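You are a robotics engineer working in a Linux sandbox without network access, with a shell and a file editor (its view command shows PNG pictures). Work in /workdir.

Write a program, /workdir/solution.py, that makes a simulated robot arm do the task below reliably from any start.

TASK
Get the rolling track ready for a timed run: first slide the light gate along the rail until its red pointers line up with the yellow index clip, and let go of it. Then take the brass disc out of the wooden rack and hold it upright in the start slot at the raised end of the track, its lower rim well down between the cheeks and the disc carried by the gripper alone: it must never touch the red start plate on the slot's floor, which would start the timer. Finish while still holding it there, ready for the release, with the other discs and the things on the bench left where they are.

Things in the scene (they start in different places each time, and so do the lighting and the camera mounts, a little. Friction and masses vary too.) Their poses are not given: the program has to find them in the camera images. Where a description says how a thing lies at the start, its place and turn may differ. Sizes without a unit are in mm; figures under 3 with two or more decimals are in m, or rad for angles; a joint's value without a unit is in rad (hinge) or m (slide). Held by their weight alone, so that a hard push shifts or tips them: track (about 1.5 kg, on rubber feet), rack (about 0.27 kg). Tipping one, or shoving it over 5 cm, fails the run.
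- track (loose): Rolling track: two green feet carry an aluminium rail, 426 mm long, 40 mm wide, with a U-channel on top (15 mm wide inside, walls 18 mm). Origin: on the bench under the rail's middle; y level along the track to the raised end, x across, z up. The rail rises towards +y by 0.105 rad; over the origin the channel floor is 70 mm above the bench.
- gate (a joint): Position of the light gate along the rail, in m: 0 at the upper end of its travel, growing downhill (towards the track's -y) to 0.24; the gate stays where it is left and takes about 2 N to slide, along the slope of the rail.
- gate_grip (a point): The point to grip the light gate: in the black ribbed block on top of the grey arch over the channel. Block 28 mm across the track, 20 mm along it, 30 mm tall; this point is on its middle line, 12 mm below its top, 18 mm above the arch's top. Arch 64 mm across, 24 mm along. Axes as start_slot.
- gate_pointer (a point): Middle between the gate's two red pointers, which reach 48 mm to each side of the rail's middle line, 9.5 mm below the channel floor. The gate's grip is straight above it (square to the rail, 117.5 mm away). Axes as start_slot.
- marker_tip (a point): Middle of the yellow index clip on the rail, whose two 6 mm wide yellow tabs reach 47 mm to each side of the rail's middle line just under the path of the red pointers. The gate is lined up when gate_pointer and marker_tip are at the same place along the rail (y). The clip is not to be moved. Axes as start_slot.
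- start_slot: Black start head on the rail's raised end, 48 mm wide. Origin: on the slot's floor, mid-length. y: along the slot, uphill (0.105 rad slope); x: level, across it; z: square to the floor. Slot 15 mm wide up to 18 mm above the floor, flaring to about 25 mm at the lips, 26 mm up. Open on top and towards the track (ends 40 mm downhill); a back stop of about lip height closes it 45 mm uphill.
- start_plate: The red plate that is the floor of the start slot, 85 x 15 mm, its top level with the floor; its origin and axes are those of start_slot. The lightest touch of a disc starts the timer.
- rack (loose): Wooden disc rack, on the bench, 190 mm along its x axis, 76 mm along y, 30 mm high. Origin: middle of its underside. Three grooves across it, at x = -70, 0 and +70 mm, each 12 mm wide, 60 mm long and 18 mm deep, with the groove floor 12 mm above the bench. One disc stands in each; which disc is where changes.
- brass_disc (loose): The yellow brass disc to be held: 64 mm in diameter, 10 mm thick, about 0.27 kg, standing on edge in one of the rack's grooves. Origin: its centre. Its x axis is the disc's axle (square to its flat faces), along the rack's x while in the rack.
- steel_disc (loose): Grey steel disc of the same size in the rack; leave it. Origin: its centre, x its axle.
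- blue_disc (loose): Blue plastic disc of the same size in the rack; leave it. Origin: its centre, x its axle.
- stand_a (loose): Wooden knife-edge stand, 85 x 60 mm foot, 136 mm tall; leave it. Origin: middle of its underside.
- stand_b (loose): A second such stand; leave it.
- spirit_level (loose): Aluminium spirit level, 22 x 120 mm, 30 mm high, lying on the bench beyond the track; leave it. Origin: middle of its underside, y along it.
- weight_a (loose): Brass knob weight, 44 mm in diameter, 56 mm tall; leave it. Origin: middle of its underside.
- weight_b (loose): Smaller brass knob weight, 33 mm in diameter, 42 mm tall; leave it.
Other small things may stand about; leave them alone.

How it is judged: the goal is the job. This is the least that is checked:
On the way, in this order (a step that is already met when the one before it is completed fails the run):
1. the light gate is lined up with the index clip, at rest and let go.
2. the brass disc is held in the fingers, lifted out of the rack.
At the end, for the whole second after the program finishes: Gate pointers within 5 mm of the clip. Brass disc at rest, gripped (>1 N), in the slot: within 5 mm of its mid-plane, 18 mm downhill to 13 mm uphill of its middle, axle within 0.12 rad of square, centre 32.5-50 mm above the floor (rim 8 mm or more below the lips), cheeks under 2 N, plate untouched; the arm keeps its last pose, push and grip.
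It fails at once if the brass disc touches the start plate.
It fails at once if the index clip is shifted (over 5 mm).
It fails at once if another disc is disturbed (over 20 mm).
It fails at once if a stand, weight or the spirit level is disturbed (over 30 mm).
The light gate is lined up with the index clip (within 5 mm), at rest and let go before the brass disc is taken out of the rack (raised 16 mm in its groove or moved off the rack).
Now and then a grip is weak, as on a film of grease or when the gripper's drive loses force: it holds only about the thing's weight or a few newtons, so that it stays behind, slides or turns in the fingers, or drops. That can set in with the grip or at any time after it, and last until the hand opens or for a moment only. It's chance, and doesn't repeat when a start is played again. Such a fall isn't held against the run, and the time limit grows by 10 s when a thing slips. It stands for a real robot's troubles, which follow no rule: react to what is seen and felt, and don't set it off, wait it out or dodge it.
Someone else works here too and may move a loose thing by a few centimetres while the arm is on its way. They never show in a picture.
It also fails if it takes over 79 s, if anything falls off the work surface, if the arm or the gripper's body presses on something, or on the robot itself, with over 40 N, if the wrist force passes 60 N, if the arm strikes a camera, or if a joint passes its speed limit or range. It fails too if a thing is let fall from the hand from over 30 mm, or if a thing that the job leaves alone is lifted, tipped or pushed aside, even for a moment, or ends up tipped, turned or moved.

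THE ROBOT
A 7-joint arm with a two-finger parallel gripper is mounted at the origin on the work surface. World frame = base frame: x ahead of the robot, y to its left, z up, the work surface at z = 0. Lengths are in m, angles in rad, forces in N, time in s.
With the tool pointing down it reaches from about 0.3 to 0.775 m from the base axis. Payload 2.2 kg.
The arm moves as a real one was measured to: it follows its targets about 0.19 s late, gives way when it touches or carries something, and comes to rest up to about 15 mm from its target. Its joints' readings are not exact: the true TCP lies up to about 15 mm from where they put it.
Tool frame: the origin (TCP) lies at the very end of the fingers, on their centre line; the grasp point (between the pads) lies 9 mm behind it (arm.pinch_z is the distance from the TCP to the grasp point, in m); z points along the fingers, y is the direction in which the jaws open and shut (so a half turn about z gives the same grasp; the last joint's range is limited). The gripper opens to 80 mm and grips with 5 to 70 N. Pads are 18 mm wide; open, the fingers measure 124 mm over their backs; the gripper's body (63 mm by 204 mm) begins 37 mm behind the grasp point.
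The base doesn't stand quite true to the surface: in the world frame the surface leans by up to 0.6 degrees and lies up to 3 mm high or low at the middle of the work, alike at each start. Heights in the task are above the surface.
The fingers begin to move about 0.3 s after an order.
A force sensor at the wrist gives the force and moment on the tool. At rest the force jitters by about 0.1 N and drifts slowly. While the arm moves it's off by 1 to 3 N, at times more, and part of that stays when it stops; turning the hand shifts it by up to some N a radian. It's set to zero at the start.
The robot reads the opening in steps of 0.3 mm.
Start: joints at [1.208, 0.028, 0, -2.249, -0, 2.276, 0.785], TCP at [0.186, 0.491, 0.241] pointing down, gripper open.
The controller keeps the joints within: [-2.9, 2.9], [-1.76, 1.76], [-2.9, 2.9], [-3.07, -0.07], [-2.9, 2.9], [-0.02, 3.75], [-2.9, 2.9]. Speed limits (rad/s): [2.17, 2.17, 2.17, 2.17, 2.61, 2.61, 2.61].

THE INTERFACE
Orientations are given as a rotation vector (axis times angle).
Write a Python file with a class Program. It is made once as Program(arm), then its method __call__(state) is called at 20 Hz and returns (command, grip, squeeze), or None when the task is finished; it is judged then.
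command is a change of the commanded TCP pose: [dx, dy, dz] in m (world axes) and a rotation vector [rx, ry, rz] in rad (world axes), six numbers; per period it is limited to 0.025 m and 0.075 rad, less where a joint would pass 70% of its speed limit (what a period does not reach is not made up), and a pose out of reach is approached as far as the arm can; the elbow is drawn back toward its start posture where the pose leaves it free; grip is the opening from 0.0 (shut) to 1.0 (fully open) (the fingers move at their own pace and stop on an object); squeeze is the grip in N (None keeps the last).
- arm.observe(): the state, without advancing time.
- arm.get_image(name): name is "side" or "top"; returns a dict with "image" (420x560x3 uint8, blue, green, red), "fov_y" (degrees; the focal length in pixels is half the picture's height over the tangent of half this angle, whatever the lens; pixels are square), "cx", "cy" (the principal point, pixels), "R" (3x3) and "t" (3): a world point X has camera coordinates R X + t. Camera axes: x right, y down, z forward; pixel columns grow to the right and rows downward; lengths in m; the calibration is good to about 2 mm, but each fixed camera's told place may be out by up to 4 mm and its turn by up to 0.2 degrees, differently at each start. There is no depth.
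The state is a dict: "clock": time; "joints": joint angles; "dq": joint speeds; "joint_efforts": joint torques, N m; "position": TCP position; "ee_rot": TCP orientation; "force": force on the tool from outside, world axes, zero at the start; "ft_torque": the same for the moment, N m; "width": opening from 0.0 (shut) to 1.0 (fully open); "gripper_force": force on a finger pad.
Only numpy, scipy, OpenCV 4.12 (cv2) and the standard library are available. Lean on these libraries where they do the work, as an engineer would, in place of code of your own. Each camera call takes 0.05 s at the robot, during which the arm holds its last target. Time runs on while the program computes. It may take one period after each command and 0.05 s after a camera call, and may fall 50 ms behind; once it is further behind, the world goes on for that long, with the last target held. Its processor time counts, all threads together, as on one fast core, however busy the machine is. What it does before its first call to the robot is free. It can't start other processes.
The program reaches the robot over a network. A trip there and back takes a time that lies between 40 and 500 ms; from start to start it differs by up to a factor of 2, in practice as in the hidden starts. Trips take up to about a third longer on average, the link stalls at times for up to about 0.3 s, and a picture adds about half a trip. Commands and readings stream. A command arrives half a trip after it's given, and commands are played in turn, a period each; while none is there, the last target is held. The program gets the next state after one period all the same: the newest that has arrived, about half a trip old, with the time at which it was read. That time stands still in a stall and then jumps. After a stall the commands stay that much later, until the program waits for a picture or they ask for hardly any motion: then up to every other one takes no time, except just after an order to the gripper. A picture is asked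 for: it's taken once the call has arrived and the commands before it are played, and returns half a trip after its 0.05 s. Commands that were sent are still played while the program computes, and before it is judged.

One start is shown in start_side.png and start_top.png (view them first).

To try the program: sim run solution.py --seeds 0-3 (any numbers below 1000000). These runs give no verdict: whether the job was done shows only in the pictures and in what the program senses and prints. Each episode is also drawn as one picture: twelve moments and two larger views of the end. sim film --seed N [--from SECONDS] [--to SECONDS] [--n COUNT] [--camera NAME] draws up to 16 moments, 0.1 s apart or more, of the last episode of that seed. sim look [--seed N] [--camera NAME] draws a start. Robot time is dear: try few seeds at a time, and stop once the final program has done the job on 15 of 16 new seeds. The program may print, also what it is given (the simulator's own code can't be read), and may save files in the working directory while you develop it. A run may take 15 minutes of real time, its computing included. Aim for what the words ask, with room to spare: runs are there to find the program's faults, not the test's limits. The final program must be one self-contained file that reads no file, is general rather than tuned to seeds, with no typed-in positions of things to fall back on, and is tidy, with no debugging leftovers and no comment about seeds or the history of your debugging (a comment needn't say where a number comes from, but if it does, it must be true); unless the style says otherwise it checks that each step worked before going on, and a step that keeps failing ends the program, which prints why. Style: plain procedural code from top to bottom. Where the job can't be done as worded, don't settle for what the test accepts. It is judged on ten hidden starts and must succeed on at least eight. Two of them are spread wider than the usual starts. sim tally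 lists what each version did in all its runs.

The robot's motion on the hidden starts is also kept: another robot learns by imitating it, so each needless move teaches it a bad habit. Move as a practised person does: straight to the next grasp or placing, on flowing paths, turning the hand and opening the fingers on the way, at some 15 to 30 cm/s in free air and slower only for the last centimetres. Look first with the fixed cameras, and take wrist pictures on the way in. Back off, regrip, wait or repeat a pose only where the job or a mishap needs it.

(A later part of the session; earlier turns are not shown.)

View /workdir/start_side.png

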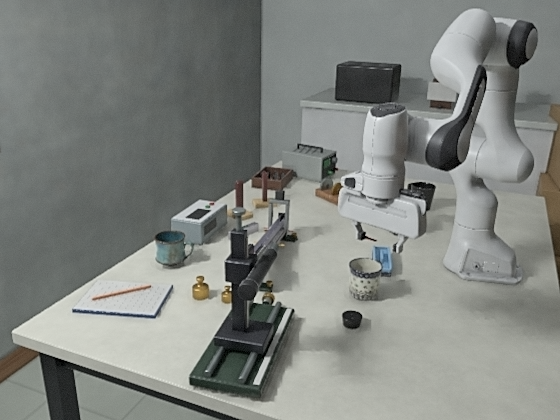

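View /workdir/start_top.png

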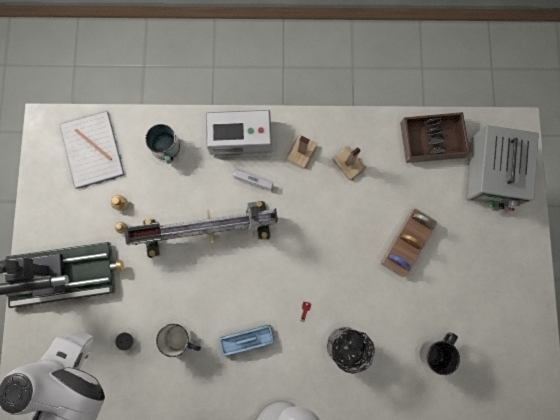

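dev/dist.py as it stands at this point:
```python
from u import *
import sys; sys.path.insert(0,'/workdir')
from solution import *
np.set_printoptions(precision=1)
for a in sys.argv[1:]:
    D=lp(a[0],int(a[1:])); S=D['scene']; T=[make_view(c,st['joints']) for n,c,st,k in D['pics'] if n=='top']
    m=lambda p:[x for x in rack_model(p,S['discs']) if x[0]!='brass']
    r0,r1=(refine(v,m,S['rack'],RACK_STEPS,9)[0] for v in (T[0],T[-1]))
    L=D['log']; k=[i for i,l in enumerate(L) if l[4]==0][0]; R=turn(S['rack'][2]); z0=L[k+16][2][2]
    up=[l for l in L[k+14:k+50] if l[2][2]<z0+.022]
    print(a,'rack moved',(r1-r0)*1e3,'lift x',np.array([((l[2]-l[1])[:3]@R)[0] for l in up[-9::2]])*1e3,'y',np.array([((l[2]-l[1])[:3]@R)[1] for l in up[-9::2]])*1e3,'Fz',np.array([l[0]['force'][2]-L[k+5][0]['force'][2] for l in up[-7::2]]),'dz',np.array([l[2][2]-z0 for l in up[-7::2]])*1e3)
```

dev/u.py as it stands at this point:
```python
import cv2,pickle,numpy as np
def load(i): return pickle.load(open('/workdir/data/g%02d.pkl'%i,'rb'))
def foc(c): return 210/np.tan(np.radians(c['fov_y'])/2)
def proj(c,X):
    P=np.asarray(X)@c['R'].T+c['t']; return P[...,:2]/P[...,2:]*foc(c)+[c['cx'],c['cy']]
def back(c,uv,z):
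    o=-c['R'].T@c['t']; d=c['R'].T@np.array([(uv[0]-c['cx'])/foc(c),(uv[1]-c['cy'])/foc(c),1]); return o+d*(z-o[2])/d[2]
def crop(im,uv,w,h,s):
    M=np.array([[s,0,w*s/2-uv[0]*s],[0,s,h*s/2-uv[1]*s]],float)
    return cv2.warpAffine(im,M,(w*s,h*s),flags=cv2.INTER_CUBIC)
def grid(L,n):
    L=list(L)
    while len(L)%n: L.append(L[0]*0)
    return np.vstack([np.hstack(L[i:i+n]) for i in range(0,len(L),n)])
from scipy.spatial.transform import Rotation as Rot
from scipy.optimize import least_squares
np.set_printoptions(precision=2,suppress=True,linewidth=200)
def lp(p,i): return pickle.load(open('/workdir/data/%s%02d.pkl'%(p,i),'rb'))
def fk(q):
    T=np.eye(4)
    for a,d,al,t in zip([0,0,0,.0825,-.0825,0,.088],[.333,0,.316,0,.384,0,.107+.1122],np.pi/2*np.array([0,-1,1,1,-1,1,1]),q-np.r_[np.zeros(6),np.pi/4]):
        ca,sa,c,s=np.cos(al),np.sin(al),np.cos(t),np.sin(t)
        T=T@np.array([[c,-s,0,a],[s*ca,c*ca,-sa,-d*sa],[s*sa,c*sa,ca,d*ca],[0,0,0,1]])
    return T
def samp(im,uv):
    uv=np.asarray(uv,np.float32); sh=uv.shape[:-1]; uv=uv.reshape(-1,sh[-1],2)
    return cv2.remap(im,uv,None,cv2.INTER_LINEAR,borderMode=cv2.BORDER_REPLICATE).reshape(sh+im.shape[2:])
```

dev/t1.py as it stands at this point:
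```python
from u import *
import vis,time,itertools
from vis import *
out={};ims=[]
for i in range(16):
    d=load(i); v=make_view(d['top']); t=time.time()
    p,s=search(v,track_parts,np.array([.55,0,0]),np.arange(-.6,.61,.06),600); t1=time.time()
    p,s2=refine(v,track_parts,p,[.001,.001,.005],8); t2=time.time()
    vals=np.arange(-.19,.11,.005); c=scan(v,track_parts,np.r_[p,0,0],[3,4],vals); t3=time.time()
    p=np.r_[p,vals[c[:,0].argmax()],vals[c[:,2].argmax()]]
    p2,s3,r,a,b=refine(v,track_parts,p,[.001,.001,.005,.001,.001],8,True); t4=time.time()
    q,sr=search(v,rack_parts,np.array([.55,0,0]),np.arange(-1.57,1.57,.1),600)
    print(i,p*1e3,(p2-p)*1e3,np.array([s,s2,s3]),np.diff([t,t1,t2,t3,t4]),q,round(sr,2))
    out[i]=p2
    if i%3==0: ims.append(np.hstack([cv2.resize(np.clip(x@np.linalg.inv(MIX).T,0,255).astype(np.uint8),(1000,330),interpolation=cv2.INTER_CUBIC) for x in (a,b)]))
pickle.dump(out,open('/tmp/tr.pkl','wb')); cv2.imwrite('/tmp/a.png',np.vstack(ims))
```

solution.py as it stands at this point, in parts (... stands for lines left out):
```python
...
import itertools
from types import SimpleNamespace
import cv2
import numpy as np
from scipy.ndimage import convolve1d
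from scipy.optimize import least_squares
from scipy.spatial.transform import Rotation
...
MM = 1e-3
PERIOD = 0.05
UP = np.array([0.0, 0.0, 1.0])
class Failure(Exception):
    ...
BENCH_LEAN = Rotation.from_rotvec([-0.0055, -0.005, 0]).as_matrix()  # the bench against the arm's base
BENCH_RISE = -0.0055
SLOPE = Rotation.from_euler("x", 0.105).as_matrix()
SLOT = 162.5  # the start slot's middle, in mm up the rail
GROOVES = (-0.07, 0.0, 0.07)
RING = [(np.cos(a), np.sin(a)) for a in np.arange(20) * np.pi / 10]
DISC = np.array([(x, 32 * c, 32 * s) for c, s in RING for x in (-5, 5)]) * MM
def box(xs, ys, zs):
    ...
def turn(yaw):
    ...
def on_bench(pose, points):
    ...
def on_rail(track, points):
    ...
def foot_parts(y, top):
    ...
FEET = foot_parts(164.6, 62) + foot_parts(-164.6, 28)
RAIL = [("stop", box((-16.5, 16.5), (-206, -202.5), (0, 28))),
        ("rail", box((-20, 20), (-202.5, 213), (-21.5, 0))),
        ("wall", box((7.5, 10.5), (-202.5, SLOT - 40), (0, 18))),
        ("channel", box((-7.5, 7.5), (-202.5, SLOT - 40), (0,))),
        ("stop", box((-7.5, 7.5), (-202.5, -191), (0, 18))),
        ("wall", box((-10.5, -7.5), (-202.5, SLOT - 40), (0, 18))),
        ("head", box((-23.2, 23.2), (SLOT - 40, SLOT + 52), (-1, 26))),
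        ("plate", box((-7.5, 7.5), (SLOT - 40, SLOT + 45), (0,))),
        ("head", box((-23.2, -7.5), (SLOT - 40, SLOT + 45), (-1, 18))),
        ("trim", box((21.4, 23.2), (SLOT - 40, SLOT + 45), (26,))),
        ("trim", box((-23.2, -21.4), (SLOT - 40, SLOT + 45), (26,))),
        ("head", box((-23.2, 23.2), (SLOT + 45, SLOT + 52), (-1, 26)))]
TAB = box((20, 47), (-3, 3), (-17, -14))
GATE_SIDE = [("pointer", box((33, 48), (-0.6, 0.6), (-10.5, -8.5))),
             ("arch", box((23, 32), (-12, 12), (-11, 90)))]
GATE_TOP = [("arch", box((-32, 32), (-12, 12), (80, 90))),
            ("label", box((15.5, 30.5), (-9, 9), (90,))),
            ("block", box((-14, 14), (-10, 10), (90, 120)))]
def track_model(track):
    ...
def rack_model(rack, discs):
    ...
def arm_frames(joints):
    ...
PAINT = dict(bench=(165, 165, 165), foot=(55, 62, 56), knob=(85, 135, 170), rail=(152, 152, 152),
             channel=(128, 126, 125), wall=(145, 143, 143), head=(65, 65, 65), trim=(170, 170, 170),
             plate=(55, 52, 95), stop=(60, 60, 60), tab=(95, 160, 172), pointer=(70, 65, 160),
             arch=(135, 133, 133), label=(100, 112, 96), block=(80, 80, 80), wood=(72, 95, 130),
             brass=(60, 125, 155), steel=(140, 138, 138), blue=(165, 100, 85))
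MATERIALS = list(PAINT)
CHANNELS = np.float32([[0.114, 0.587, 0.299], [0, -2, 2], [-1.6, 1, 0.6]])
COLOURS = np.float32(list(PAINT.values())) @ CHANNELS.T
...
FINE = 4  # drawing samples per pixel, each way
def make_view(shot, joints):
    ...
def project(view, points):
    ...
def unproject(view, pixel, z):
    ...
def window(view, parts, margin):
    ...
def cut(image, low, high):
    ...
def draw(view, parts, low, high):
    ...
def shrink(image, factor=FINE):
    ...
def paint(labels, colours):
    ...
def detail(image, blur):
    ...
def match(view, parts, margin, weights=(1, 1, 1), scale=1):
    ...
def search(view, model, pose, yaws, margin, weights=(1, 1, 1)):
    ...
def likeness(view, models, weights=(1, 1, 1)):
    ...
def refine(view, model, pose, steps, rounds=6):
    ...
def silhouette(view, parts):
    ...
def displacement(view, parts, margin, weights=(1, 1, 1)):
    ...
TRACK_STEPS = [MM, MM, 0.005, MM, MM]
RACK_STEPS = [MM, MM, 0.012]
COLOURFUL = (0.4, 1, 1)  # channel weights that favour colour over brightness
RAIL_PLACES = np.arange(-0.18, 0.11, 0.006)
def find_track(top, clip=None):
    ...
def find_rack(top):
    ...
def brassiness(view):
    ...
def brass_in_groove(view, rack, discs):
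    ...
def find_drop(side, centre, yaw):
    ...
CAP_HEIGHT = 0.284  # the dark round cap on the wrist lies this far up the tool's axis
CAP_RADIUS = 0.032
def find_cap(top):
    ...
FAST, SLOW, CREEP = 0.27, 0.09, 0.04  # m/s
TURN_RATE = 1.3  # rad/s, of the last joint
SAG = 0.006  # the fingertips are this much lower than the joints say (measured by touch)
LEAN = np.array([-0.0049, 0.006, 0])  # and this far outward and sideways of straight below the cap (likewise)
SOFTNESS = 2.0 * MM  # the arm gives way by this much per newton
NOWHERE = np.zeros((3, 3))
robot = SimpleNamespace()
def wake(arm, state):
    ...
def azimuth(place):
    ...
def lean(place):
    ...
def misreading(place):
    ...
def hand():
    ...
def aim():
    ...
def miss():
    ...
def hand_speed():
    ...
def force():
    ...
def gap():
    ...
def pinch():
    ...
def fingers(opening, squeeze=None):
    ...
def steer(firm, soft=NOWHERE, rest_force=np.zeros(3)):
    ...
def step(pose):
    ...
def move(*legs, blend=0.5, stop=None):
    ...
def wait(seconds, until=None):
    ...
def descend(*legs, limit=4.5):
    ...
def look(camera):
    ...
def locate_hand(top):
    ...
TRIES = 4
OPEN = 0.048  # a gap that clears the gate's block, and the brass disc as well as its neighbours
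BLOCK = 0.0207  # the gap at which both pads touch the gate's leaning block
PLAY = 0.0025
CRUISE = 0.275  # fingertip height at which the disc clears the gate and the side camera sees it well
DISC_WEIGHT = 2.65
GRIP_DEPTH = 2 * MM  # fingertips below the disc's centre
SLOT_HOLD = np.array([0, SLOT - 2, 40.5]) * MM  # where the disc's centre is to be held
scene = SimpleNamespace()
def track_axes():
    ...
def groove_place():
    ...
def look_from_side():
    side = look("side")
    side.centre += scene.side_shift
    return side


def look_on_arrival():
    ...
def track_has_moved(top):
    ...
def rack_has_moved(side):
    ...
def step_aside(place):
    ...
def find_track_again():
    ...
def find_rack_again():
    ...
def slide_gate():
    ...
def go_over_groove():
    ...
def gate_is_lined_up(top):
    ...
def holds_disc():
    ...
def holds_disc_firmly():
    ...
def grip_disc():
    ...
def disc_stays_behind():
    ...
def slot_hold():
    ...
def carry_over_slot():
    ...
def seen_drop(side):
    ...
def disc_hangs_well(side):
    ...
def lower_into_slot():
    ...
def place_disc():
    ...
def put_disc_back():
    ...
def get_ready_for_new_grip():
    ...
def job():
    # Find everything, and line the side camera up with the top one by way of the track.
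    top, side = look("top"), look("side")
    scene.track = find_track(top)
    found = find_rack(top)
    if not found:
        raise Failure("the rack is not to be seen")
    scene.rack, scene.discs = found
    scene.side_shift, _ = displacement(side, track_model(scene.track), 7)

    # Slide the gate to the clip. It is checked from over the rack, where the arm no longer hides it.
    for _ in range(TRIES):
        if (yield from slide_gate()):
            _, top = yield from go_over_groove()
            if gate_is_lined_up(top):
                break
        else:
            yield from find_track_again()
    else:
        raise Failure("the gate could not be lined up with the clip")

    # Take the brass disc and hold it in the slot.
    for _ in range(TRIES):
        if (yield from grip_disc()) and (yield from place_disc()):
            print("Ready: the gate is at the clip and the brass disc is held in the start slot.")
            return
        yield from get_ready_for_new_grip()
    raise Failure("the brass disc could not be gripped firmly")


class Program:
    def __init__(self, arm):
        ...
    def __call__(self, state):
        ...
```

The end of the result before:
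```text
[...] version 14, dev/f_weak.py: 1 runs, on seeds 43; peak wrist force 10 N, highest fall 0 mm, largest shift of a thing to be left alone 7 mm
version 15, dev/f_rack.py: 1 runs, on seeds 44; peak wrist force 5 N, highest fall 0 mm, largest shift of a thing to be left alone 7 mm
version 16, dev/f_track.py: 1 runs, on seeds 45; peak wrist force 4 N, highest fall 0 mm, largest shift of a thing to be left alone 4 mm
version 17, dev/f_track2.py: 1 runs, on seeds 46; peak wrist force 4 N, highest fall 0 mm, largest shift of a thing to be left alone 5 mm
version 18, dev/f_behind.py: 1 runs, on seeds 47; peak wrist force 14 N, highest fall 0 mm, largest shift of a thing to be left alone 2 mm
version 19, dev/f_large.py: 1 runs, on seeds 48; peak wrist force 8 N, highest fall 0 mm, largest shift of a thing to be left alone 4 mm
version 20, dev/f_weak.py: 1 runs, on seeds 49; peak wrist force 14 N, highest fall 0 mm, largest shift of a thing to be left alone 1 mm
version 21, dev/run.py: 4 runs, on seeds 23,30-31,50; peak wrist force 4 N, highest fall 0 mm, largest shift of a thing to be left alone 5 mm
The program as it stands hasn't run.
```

```bash
cd /workdir/dev && python3 dist.py s22 s23 s24 s28 s29 s30 s31 s32 t23 t30 t31 t50; python3 - <<'E'
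from u import *
for p,i in (('t',23),('t',50)):
    L=lp(p,i)['log']; k=[j for j,l in enumerate(L) if l[4]==0][0]; print(p,i,L[k][0]['clock'])
    np.set_printoptions(precision=1)
    for st,aim,h,trim,g in L[k-6:k+45:2]: print('%.2f'%st['clock'],aim*1e3,(h-aim)*1e3,'trim',trim*1e3,'F',st['force'],'w %.1f gf %.1f'%(st['width']*80,st['gripper_force']))
E
```

```bash
cd /workdir/dev && cat > t10.py <<'E'
from u import *
import sys; sys.path.insert(0,'/workdir')
from solution import *
L=[]
for pre,i in (('f',47),('f',48),('f',49)):
    D=lp(pre,i)
    for n,c,st,k in D['pics']:
        if n!='side' or abs(st['width']*.08-.01)>.003: continue
        v=make_view(c,st['joints']); v.centre+=D['scene']['side_shift']
        s,a,h,_,_=D['log'][:k+9][-1]; cen=st['position']+(h[:3]-s['position'])
        uv=project(v,cen); o=np.int32((project(v,cen+DISC@turn(h[3]).T)-uv+[20,22])*6)
        print(i,st['clock'],D['scene']['hang'],find_drop(v,cen,h[3]))
        for im in (c['image'],cv2.merge([np.uint8(brassiness(v)*255)]*3)):
            im=crop(im,uv,40,44,6); cv2.polylines(im,[cv2.convexHull(o)],True,(0,255,0)); cv2.putText(im,'%d %.1f'%(i,st['clock']),(3,15),0,.5,(0,0,255)); L.append(im)
cv2.imwrite('/tmp/a.png',grid(L,6))
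E
python3 t10.py
```

View /tmp/a.png

```text
s22 rack moved [0.6 0.5 0.3] lift x [-0.4 -0.2  0.1  0.4 -0.4] y [-0.7 -1.1 -2.4 -4.6 -7.8] Fz [-3.  -3.2 -4.  -4.1] dz [ 0.3  1.7  6.9 18.5]
s23 rack moved [ 3.3 -1.5 -7.7] lift x [1.1 1.3 2.1 4.6 9. ] y [  0.3   0.2  -0.9  -5.5 -16.8] Fz [-2.8 -3.6 -4.1 -3.7] dz [-0.1  1.6  7.3 21.6]
s24 rack moved [ 2.6 -2.3 -4.4] lift x [0.3 0.5 0.9 2.6 4.6] y [ 0.5  0.4  0.3 -0.  -0.7] Fz [-3.  -3.9 -4.6 -5. ] dz [ 0.2  0.9  5.4 16.5]
s28 rack moved [-0.2 -0.2  0.7] lift x [0.7 0.8 1.1 1.8 2. ] y [ 0.3 -0.  -1.3 -3.3 -4.6] Fz [-2.8 -3.8 -3.7 -4.7] dz [ 0.2  1.4  6.2 14.4]
s29 rack moved [0.2 0.3 1.2] lift x [0.4 0.5 0.6 0.7 0.6] y [-0.2 -0.4 -1.6 -3.7 -5.8] Fz [-3.  -3.6 -4.4 -4.8] dz [ 0.2  1.3  5.6 14.7]
s30 rack moved [ 4.9  1.1 -7.3] lift x [0.2 0.5 1.4 2.8 3.9] y [-0.4 -0.7 -1.5 -3.1 -5.9] Fz [-3.1 -3.5 -4.6 -4.5] dz [ 0.3  1.7  7.  18.7]
s31 rack moved [ 5.  -0.5 -5.1] lift x [0.4 0.6 1.5 2.8 3.8] y [-0.4 -0.5 -1.2 -2.6 -5.5] Fz [-3.1 -3.6 -4.1 -4.5] dz [-0.1  0.9  5.1 14.9]
s32 rack moved [ 0.7  0.3 -2.2] lift x [0.8 1.  1.5 2.5 2.9] y [ 0.1 -0.4 -1.5 -2.8 -3.7] Fz [-2.3 -2.8 -4.  -4.4] dz [ 0.3  1.8  7.3 18. ]
t23 rack moved [ 1.5 -0.5 -5. ] lift x [1.  1.4 1.7 2.5 4.1] y [ 0.7  0.8  0.7 -0.2 -4.8] Fz [-3.2 -3.4 -3.  -3.6] dz [ 1.6  4.8 11.2 20. ]
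t30 rack moved [  4.4   1.2 -10.8] lift x [0.5 0.6 1.1 2.2 2.9] y [-0.  -0.  -0.5 -1.3 -1.9] Fz [-3.7 -3.8 -3.6 -4.1] dz [ 1.   4.5 10.5 18.8]
t31 rack moved [ 4.6 -0.4 -3.4] lift x [1.2 2.1 2.6 3.1 3.7] y [ 0.9  1.   0.1 -0.9 -3.5] Fz [-4.2 -3.9 -4.  -3.8] dz [ 2.   6.2 12.7 22. ]
t50 rack moved [ 0.6  0.9 -3.1] lift x [0.5 1.2 1.6 1.8 2.2] y [ 0.4 -0.1 -0.8 -1.3 -1.7] Fz [-4.1 -4.7 -4.  -4.9] dz [ 1.8  5.3 11.1 19.5]
t 23 14.075
13.78 [ 494.  -339.6   40.8 -374.7] [-3.5  3.3 24.6 -3.8] trim [ 3.2 -2.6 -0.7  2.5] F [-0.1  0.1 -0. ] w 48.0 gf 0.0
13.88 [ 494.  -339.6   40.8 -374.7] [-3.3  3.2 15.5 -3.8] trim [ 3.4 -2.9 -0.6  2.7] F [ 0.1 -0.6  0.2] w 48.0 gf 0.0
13.97 [ 494.  -339.6   40.8 -374.7] [-3.   2.9  7.9 -3.9] trim [ 3.7 -3.1 -0.6  2.9] F [-0.1 -0.1 -0.2] w 48.0 gf 0.0
14.07 [ 494.  -339.6   40.8 -374.7] [-2.5  2.6  3.1 -4.2] trim [ 3.9 -3.3 -0.6  3.2] F [ 0.1  0.4 -0.5] w 48.0 gf 0.0
14.18 [ 494.  -339.6   40.8 -374.7] [-1.7  2.1  1.4 -4.6] trim [ 4.1 -3.5 -0.6  3.5] F [-0.1  0.7 -0.3] w 48.0 gf 0.0
14.28 [ 494.  -339.6   40.8 -374.7] [-0.7  1.5  1.6 -5.1] trim [ 4.1 -3.6 -0.7  3.8] F [ 0.   0.2 -0.3] w 48.0 gf 0.0
14.38 [ 494.  -339.6   40.8 -374.7] [ 0.3  1.   2.3 -5.6] trim [ 4.1 -3.7 -0.9  4.1] F [-0.1  0.  -0.2] w 48.0 gf 0.0
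14.47 [ 494.  -339.6   40.8 -374.7] [ 0.8  0.8  2.7 -6. ] trim [ 4.1 -3.8 -1.1  4.4] F [-0.   0.3  0. ] w 48.0 gf 0.0
14.57 [ 494.  -339.6   40.8 -374.7] [ 1.1  0.7  2.9 -6.4] trim [ 4.  -3.8 -1.3  4.8] F [-0.2  0.4  0.2] w 48.0 gf 0.0
14.68 [ 494.  -339.6   40.8 -374.7] [ 1.3  0.6  2.9 -5.9] trim [ 3.9 -3.9 -1.6  5.2] F [-0.2  0.3  0.2] w 46.3 gf 0.0
14.78 [ 494.  -339.6   40.8 -374.7] [ 1.3  0.5  2.9 -5. ] trim [ 3.8 -3.9 -1.8  5.5] F [-0.2  0.5  0.2] w 38.0 gf 0.0
14.88 [ 494.  -339.6   40.8 -374.7] [ 1.2  0.5  2.9 -3.9] trim [ 3.7 -4.  -2.   5.8] F [0.1 0.1 0.1] w 28.2 gf 0.0
14.97 [ 494.  -339.6   40.8 -374.7] [ 1.1  0.4  2.7 -2.8] trim [ 3.6 -4.  -2.3  5.9] F [ 0.1  0.  -0.1] w 18.4 gf 0.0
15.07 [ 494.  -339.6   40.9 -374.7] [ 0.9  0.3  2.4 -1.6] trim [-1.8  2.  -2.5  6.1] F [-0.3  0.8  2. ] w 9.6 gf 59.7
15.17 [ 494.  -339.6   41.5 -374.7] [ 0.9  0.2  1.8 -0.8] trim [-1.9  2.  -2.6  6.1] F [-0.4  0.6  1.2] w 9.6 gf 59.7
15.27 [ 494.  -339.6   43.9 -374.7] [ 0.9  0.2 -0.6  0.2] trim [-2.   2.  -2.7  6.1] F [-0.6  0.6  1.9] w 9.6 gf 59.6
15.38 [ 494.  -339.6   48.5 -374.7] [ 0.9  0.2 -5.3  1.3] trim [-2.   1.9 -2.7  6.1] F [-0.8  0.9  2.3] w 9.6 gf 59.6
15.47 [ 494.  -339.6   54.9 -374.7] [  0.9   0.2 -11.6   2.4] trim [-2.1  1.9 -2.7  5.9] F [-1.1  0.7  2.4] w 9.6 gf 59.6
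15.57 [ 494.  -339.6   61.8 -374.7] [  0.9   0.2 -18.6   4.2] trim [-2.2  1.9 -2.7  5.7] F [-1.1  0.6  1.9] w 9.6 gf 59.6
15.68 [ 494.  -339.6   69.3 -374.7] [  1.    0.2 -25.9   5.5] trim [-2.3  1.9 -2.7  5.4] F [-1.2  0.3  0.3] w 9.6 gf 59.6
15.78 [ 494.  -339.6   79.3 -374.7] [  1.1   0.2 -35.8   6.6] trim [-2.3  1.9 -2.7  5. ] F [-0.1  0.2 -2.2] w 9.6 gf 59.7
15.88 [ 494.  -339.6   95.  -374.7] [  1.5   0.3 -50.6   8. ] trim [-2.5  1.9 -2.7  4.5] F [-1.2  0.6 -3.2] w 9.6 gf 59.6
15.97 [ 494.  -339.6  116.8 -374.7] [  1.6   0.2 -70.3   9.4] trim [-2.6  1.8 -2.7  4. ] F [-1.4  0.7 -3.1] w 9.6 gf 59.6
16.07 [ 494.  -339.5  142.5 -374.7] [  2.   -0.3 -91.4  10.4] trim [-2.7  1.8 -2.7  3.4] F [-1.5  0.3 -3.9] w 9.6 gf 59.6
16.18 [ 494.2 -337.5  167.8 -373.9] [   2.2   -2.8 -108.9   10.5] trim [-2.9  1.9 -2.7  2.8] F [-0.8  0.6 -4. ] w 9.6 gf 59.6
16.27 [ 495.1 -329.5  188.2 -371. ] [   2.3  -11.4 -118.5    8.6] trim [-3.2  2.  -2.7  2.2] F [ 0.1 -0.2 -4.2] w 9.6 gf 59.7
t 50 14.9917
14.69 [ 408.5 -220.1   39.8  -67.1] [-3.3  2.4 23.2 -0.3] trim [ 2.2 -1.1  0.   0.8] F [ 0.4 -0.4 -0. ] w 48.0 gf 0.0
14.79 [ 408.5 -220.1   39.8  -67.1] [-3.6  2.4 14.5  0. ] trim [ 2.5 -1.3  0.1  0.8] F [ 0.1 -0.5 -0.3] w 48.0 gf 0.0
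14.90 [ 408.5 -220.1   39.8  -67.1] [-3.5  2.1  7.   0.3] trim [ 2.7 -1.5  0.1  0.8] F [-0.1 -0.6 -0.7] w 48.0 gf 0.0
14.99 [ 408.5 -220.1   39.8  -67.1] [-3.   1.7  3.4  0. ] trim [ 3.  -1.6  0.1  0.8] F [ 0.  -0.2 -0.1] w 48.0 gf 0.0
15.09 [ 408.5 -220.1   39.8  -67.1] [-2.2  1.1  2.  -0.5] trim [ 3.2 -1.7  0.1  0.8] F [ 0.1 -0.2  0.2] w 48.0 gf 0.0
15.19 [ 408.5 -220.1   39.8  -67.1] [-1.1  0.7  2.2 -1. ] trim [ 3.3 -1.8  0.1  0.8] F [-0.1 -0.   0.2] w 48.0 gf 0.0
15.29 [ 408.5 -220.1   39.8  -67.1] [-0.4  0.4  2.6 -1.5] trim [ 3.3 -1.8 -0.   0.9] F [ 0.1 -0.4  0.2] w 48.0 gf 0.0
15.40 [ 408.5 -220.1   39.8  -67.1] [ 0.1  0.3  2.8 -2. ] trim [ 3.3 -1.9 -0.3  1. ] F [-0.1 -0.4 -0. ] w 48.0 gf 0.0
15.49 [ 408.5 -220.1   39.8  -67.1] [ 0.3  0.3  2.8 -2.3] trim [ 3.3 -1.9 -0.5  1.2] F [-0.1 -0.1 -0.1] w 44.0 gf 0.0
15.59 [ 408.5 -220.1   39.8  -67.1] [ 0.3  0.4  2.8 -2.7] trim [ 3.3 -1.9 -0.7  1.3] F [-0.1 -0.  -0.2] w 34.7 gf 0.0
15.70 [ 408.5 -220.1   39.8  -67.1] [ 0.3  0.5  2.7 -3.2] trim [ 3.3 -2.  -0.9  1.5] F [-0.1 -0.1  0. ] w 24.1 gf 0.0
15.80 [ 408.5 -220.1   39.8  -67.1] [ 0.4  0.6  2.7 -3.6] trim [ 3.2 -2.  -1.1  1.7] F [-0.1 -0.1  0. ] w 14.3 gf 0.0
15.90 [ 408.5 -220.1   39.8  -67.1] [ 0.4  0.6  2.6 -4.2] trim [-1.6  1.  -1.4  2. ] F [-0.5 -0.2  0.4] w 9.6 gf 60.0
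16.00 [ 408.5 -220.1   40.5  -67.1] [ 0.4  0.5  1.9 -4.8] trim [-1.7  0.9 -1.5  2.2] F [-0.6 -0.1  1.3] w 9.6 gf 60.0
16.09 [ 408.5 -220.1   42.8  -67.1] [ 0.4  0.5 -0.5 -5.3] trim [-1.7  0.9 -1.6  2.6] F [-0.8 -0.2  1.6] w 9.6 gf 60.0
16.19 [ 408.5 -220.1   47.5  -67.1] [ 0.4  0.5 -5.2 -5.6] trim [-1.7  0.9 -1.5  2.9] F [-0.5 -0.1  2.2] w 9.6 gf 60.0
16.29 [ 408.5 -220.1   53.8  -67.1] [  0.4   0.5 -11.5  -5.5] trim [-1.7  0.8 -1.5  3.2] F [-0.7  0.   1.4] w 9.6 gf 60.0
16.39 [ 408.5 -220.1   60.8  -67.1] [  0.4   0.4 -18.4  -4.1] trim [-1.8  0.8 -1.5  3.5] F [-0.2  0.1 -1. ] w 9.6 gf 60.0
16.50 [ 408.5 -220.1   68.2  -67.1] [  0.6   0.4 -25.5  -1.3] trim [-1.8  0.8 -1.5  3.6] F [-0.1 -0.2 -3.4] w 9.6 gf 60.0
16.60 [ 408.5 -220.1   78.2  -67.1] [  1.2  -0.2 -34.    1.6] trim [-1.9  0.8 -1.5  3.6] F [-1.1  0.1 -3.9] w 9.6 gf 60.0
16.70 [ 408.5 -220.1   93.9  -67.1] [  1.5  -0.9 -46.1   4.2] trim [-2.   0.8 -1.5  3.4] F [-0.9 -0.  -4.4] w 9.6 gf 60.0
16.80 [ 408.5 -220.1  115.7  -67.1] [  1.7  -1.4 -62.1   6.9] trim [-2.1  0.9 -1.5  3. ] F [-0.9  0.3 -3.7] w 9.6 gf 60.0
16.90 [ 408.5 -220.   141.4  -67. ] [  2.1  -1.8 -79.5  10.1] trim [-2.3  1.1 -1.5  2.4] F [-0.1 -0.6 -4.6] w 9.6 gf 60.0
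17.00 [ 408.9 -218.1  167.   -65.8] [  3.1  -3.9 -92.7  11. ] trim [-2.6  1.2 -1.5  1.8] F [ 0.4 -0.2 -3.8] w 9.6 gf 60.0
17.10 [ 410.7 -210.8  188.4  -61. ] [  2.3 -10.7 -96.7   7.3] trim [-2.9  1.3 -1.5  1.3] F [-0.3 -0.5 -4.8] w 9.6 gf 60.0
17.20 [ 414.4 -195.6  203.7  -51. ] [ -1.  -25.2 -89.3  -2.2] trim [-2.5  1.2 -1.3  1.1] F [-0.3 -0.5 -4. ] w 9.6 gf 60.0
```

```text
47 22.2833 0.00013533865367776864 0.006500000000000001
47 22.6667 0.00013533865367776864 -0.006
47 25.5 0.00013533865367776864 -0.0035
48 24.4583 -0.007596750131059005 -0.0075
48 24.85 -0.007596750131059005 -0.0075
48 27.7583 -0.007596750131059005 -0.0095
49 19.0167 0.0013764752847065867 -0.012
49 26.7583 0.0013764752847065867 0.0
49 29.7333 0.0013764752847065867 None
```

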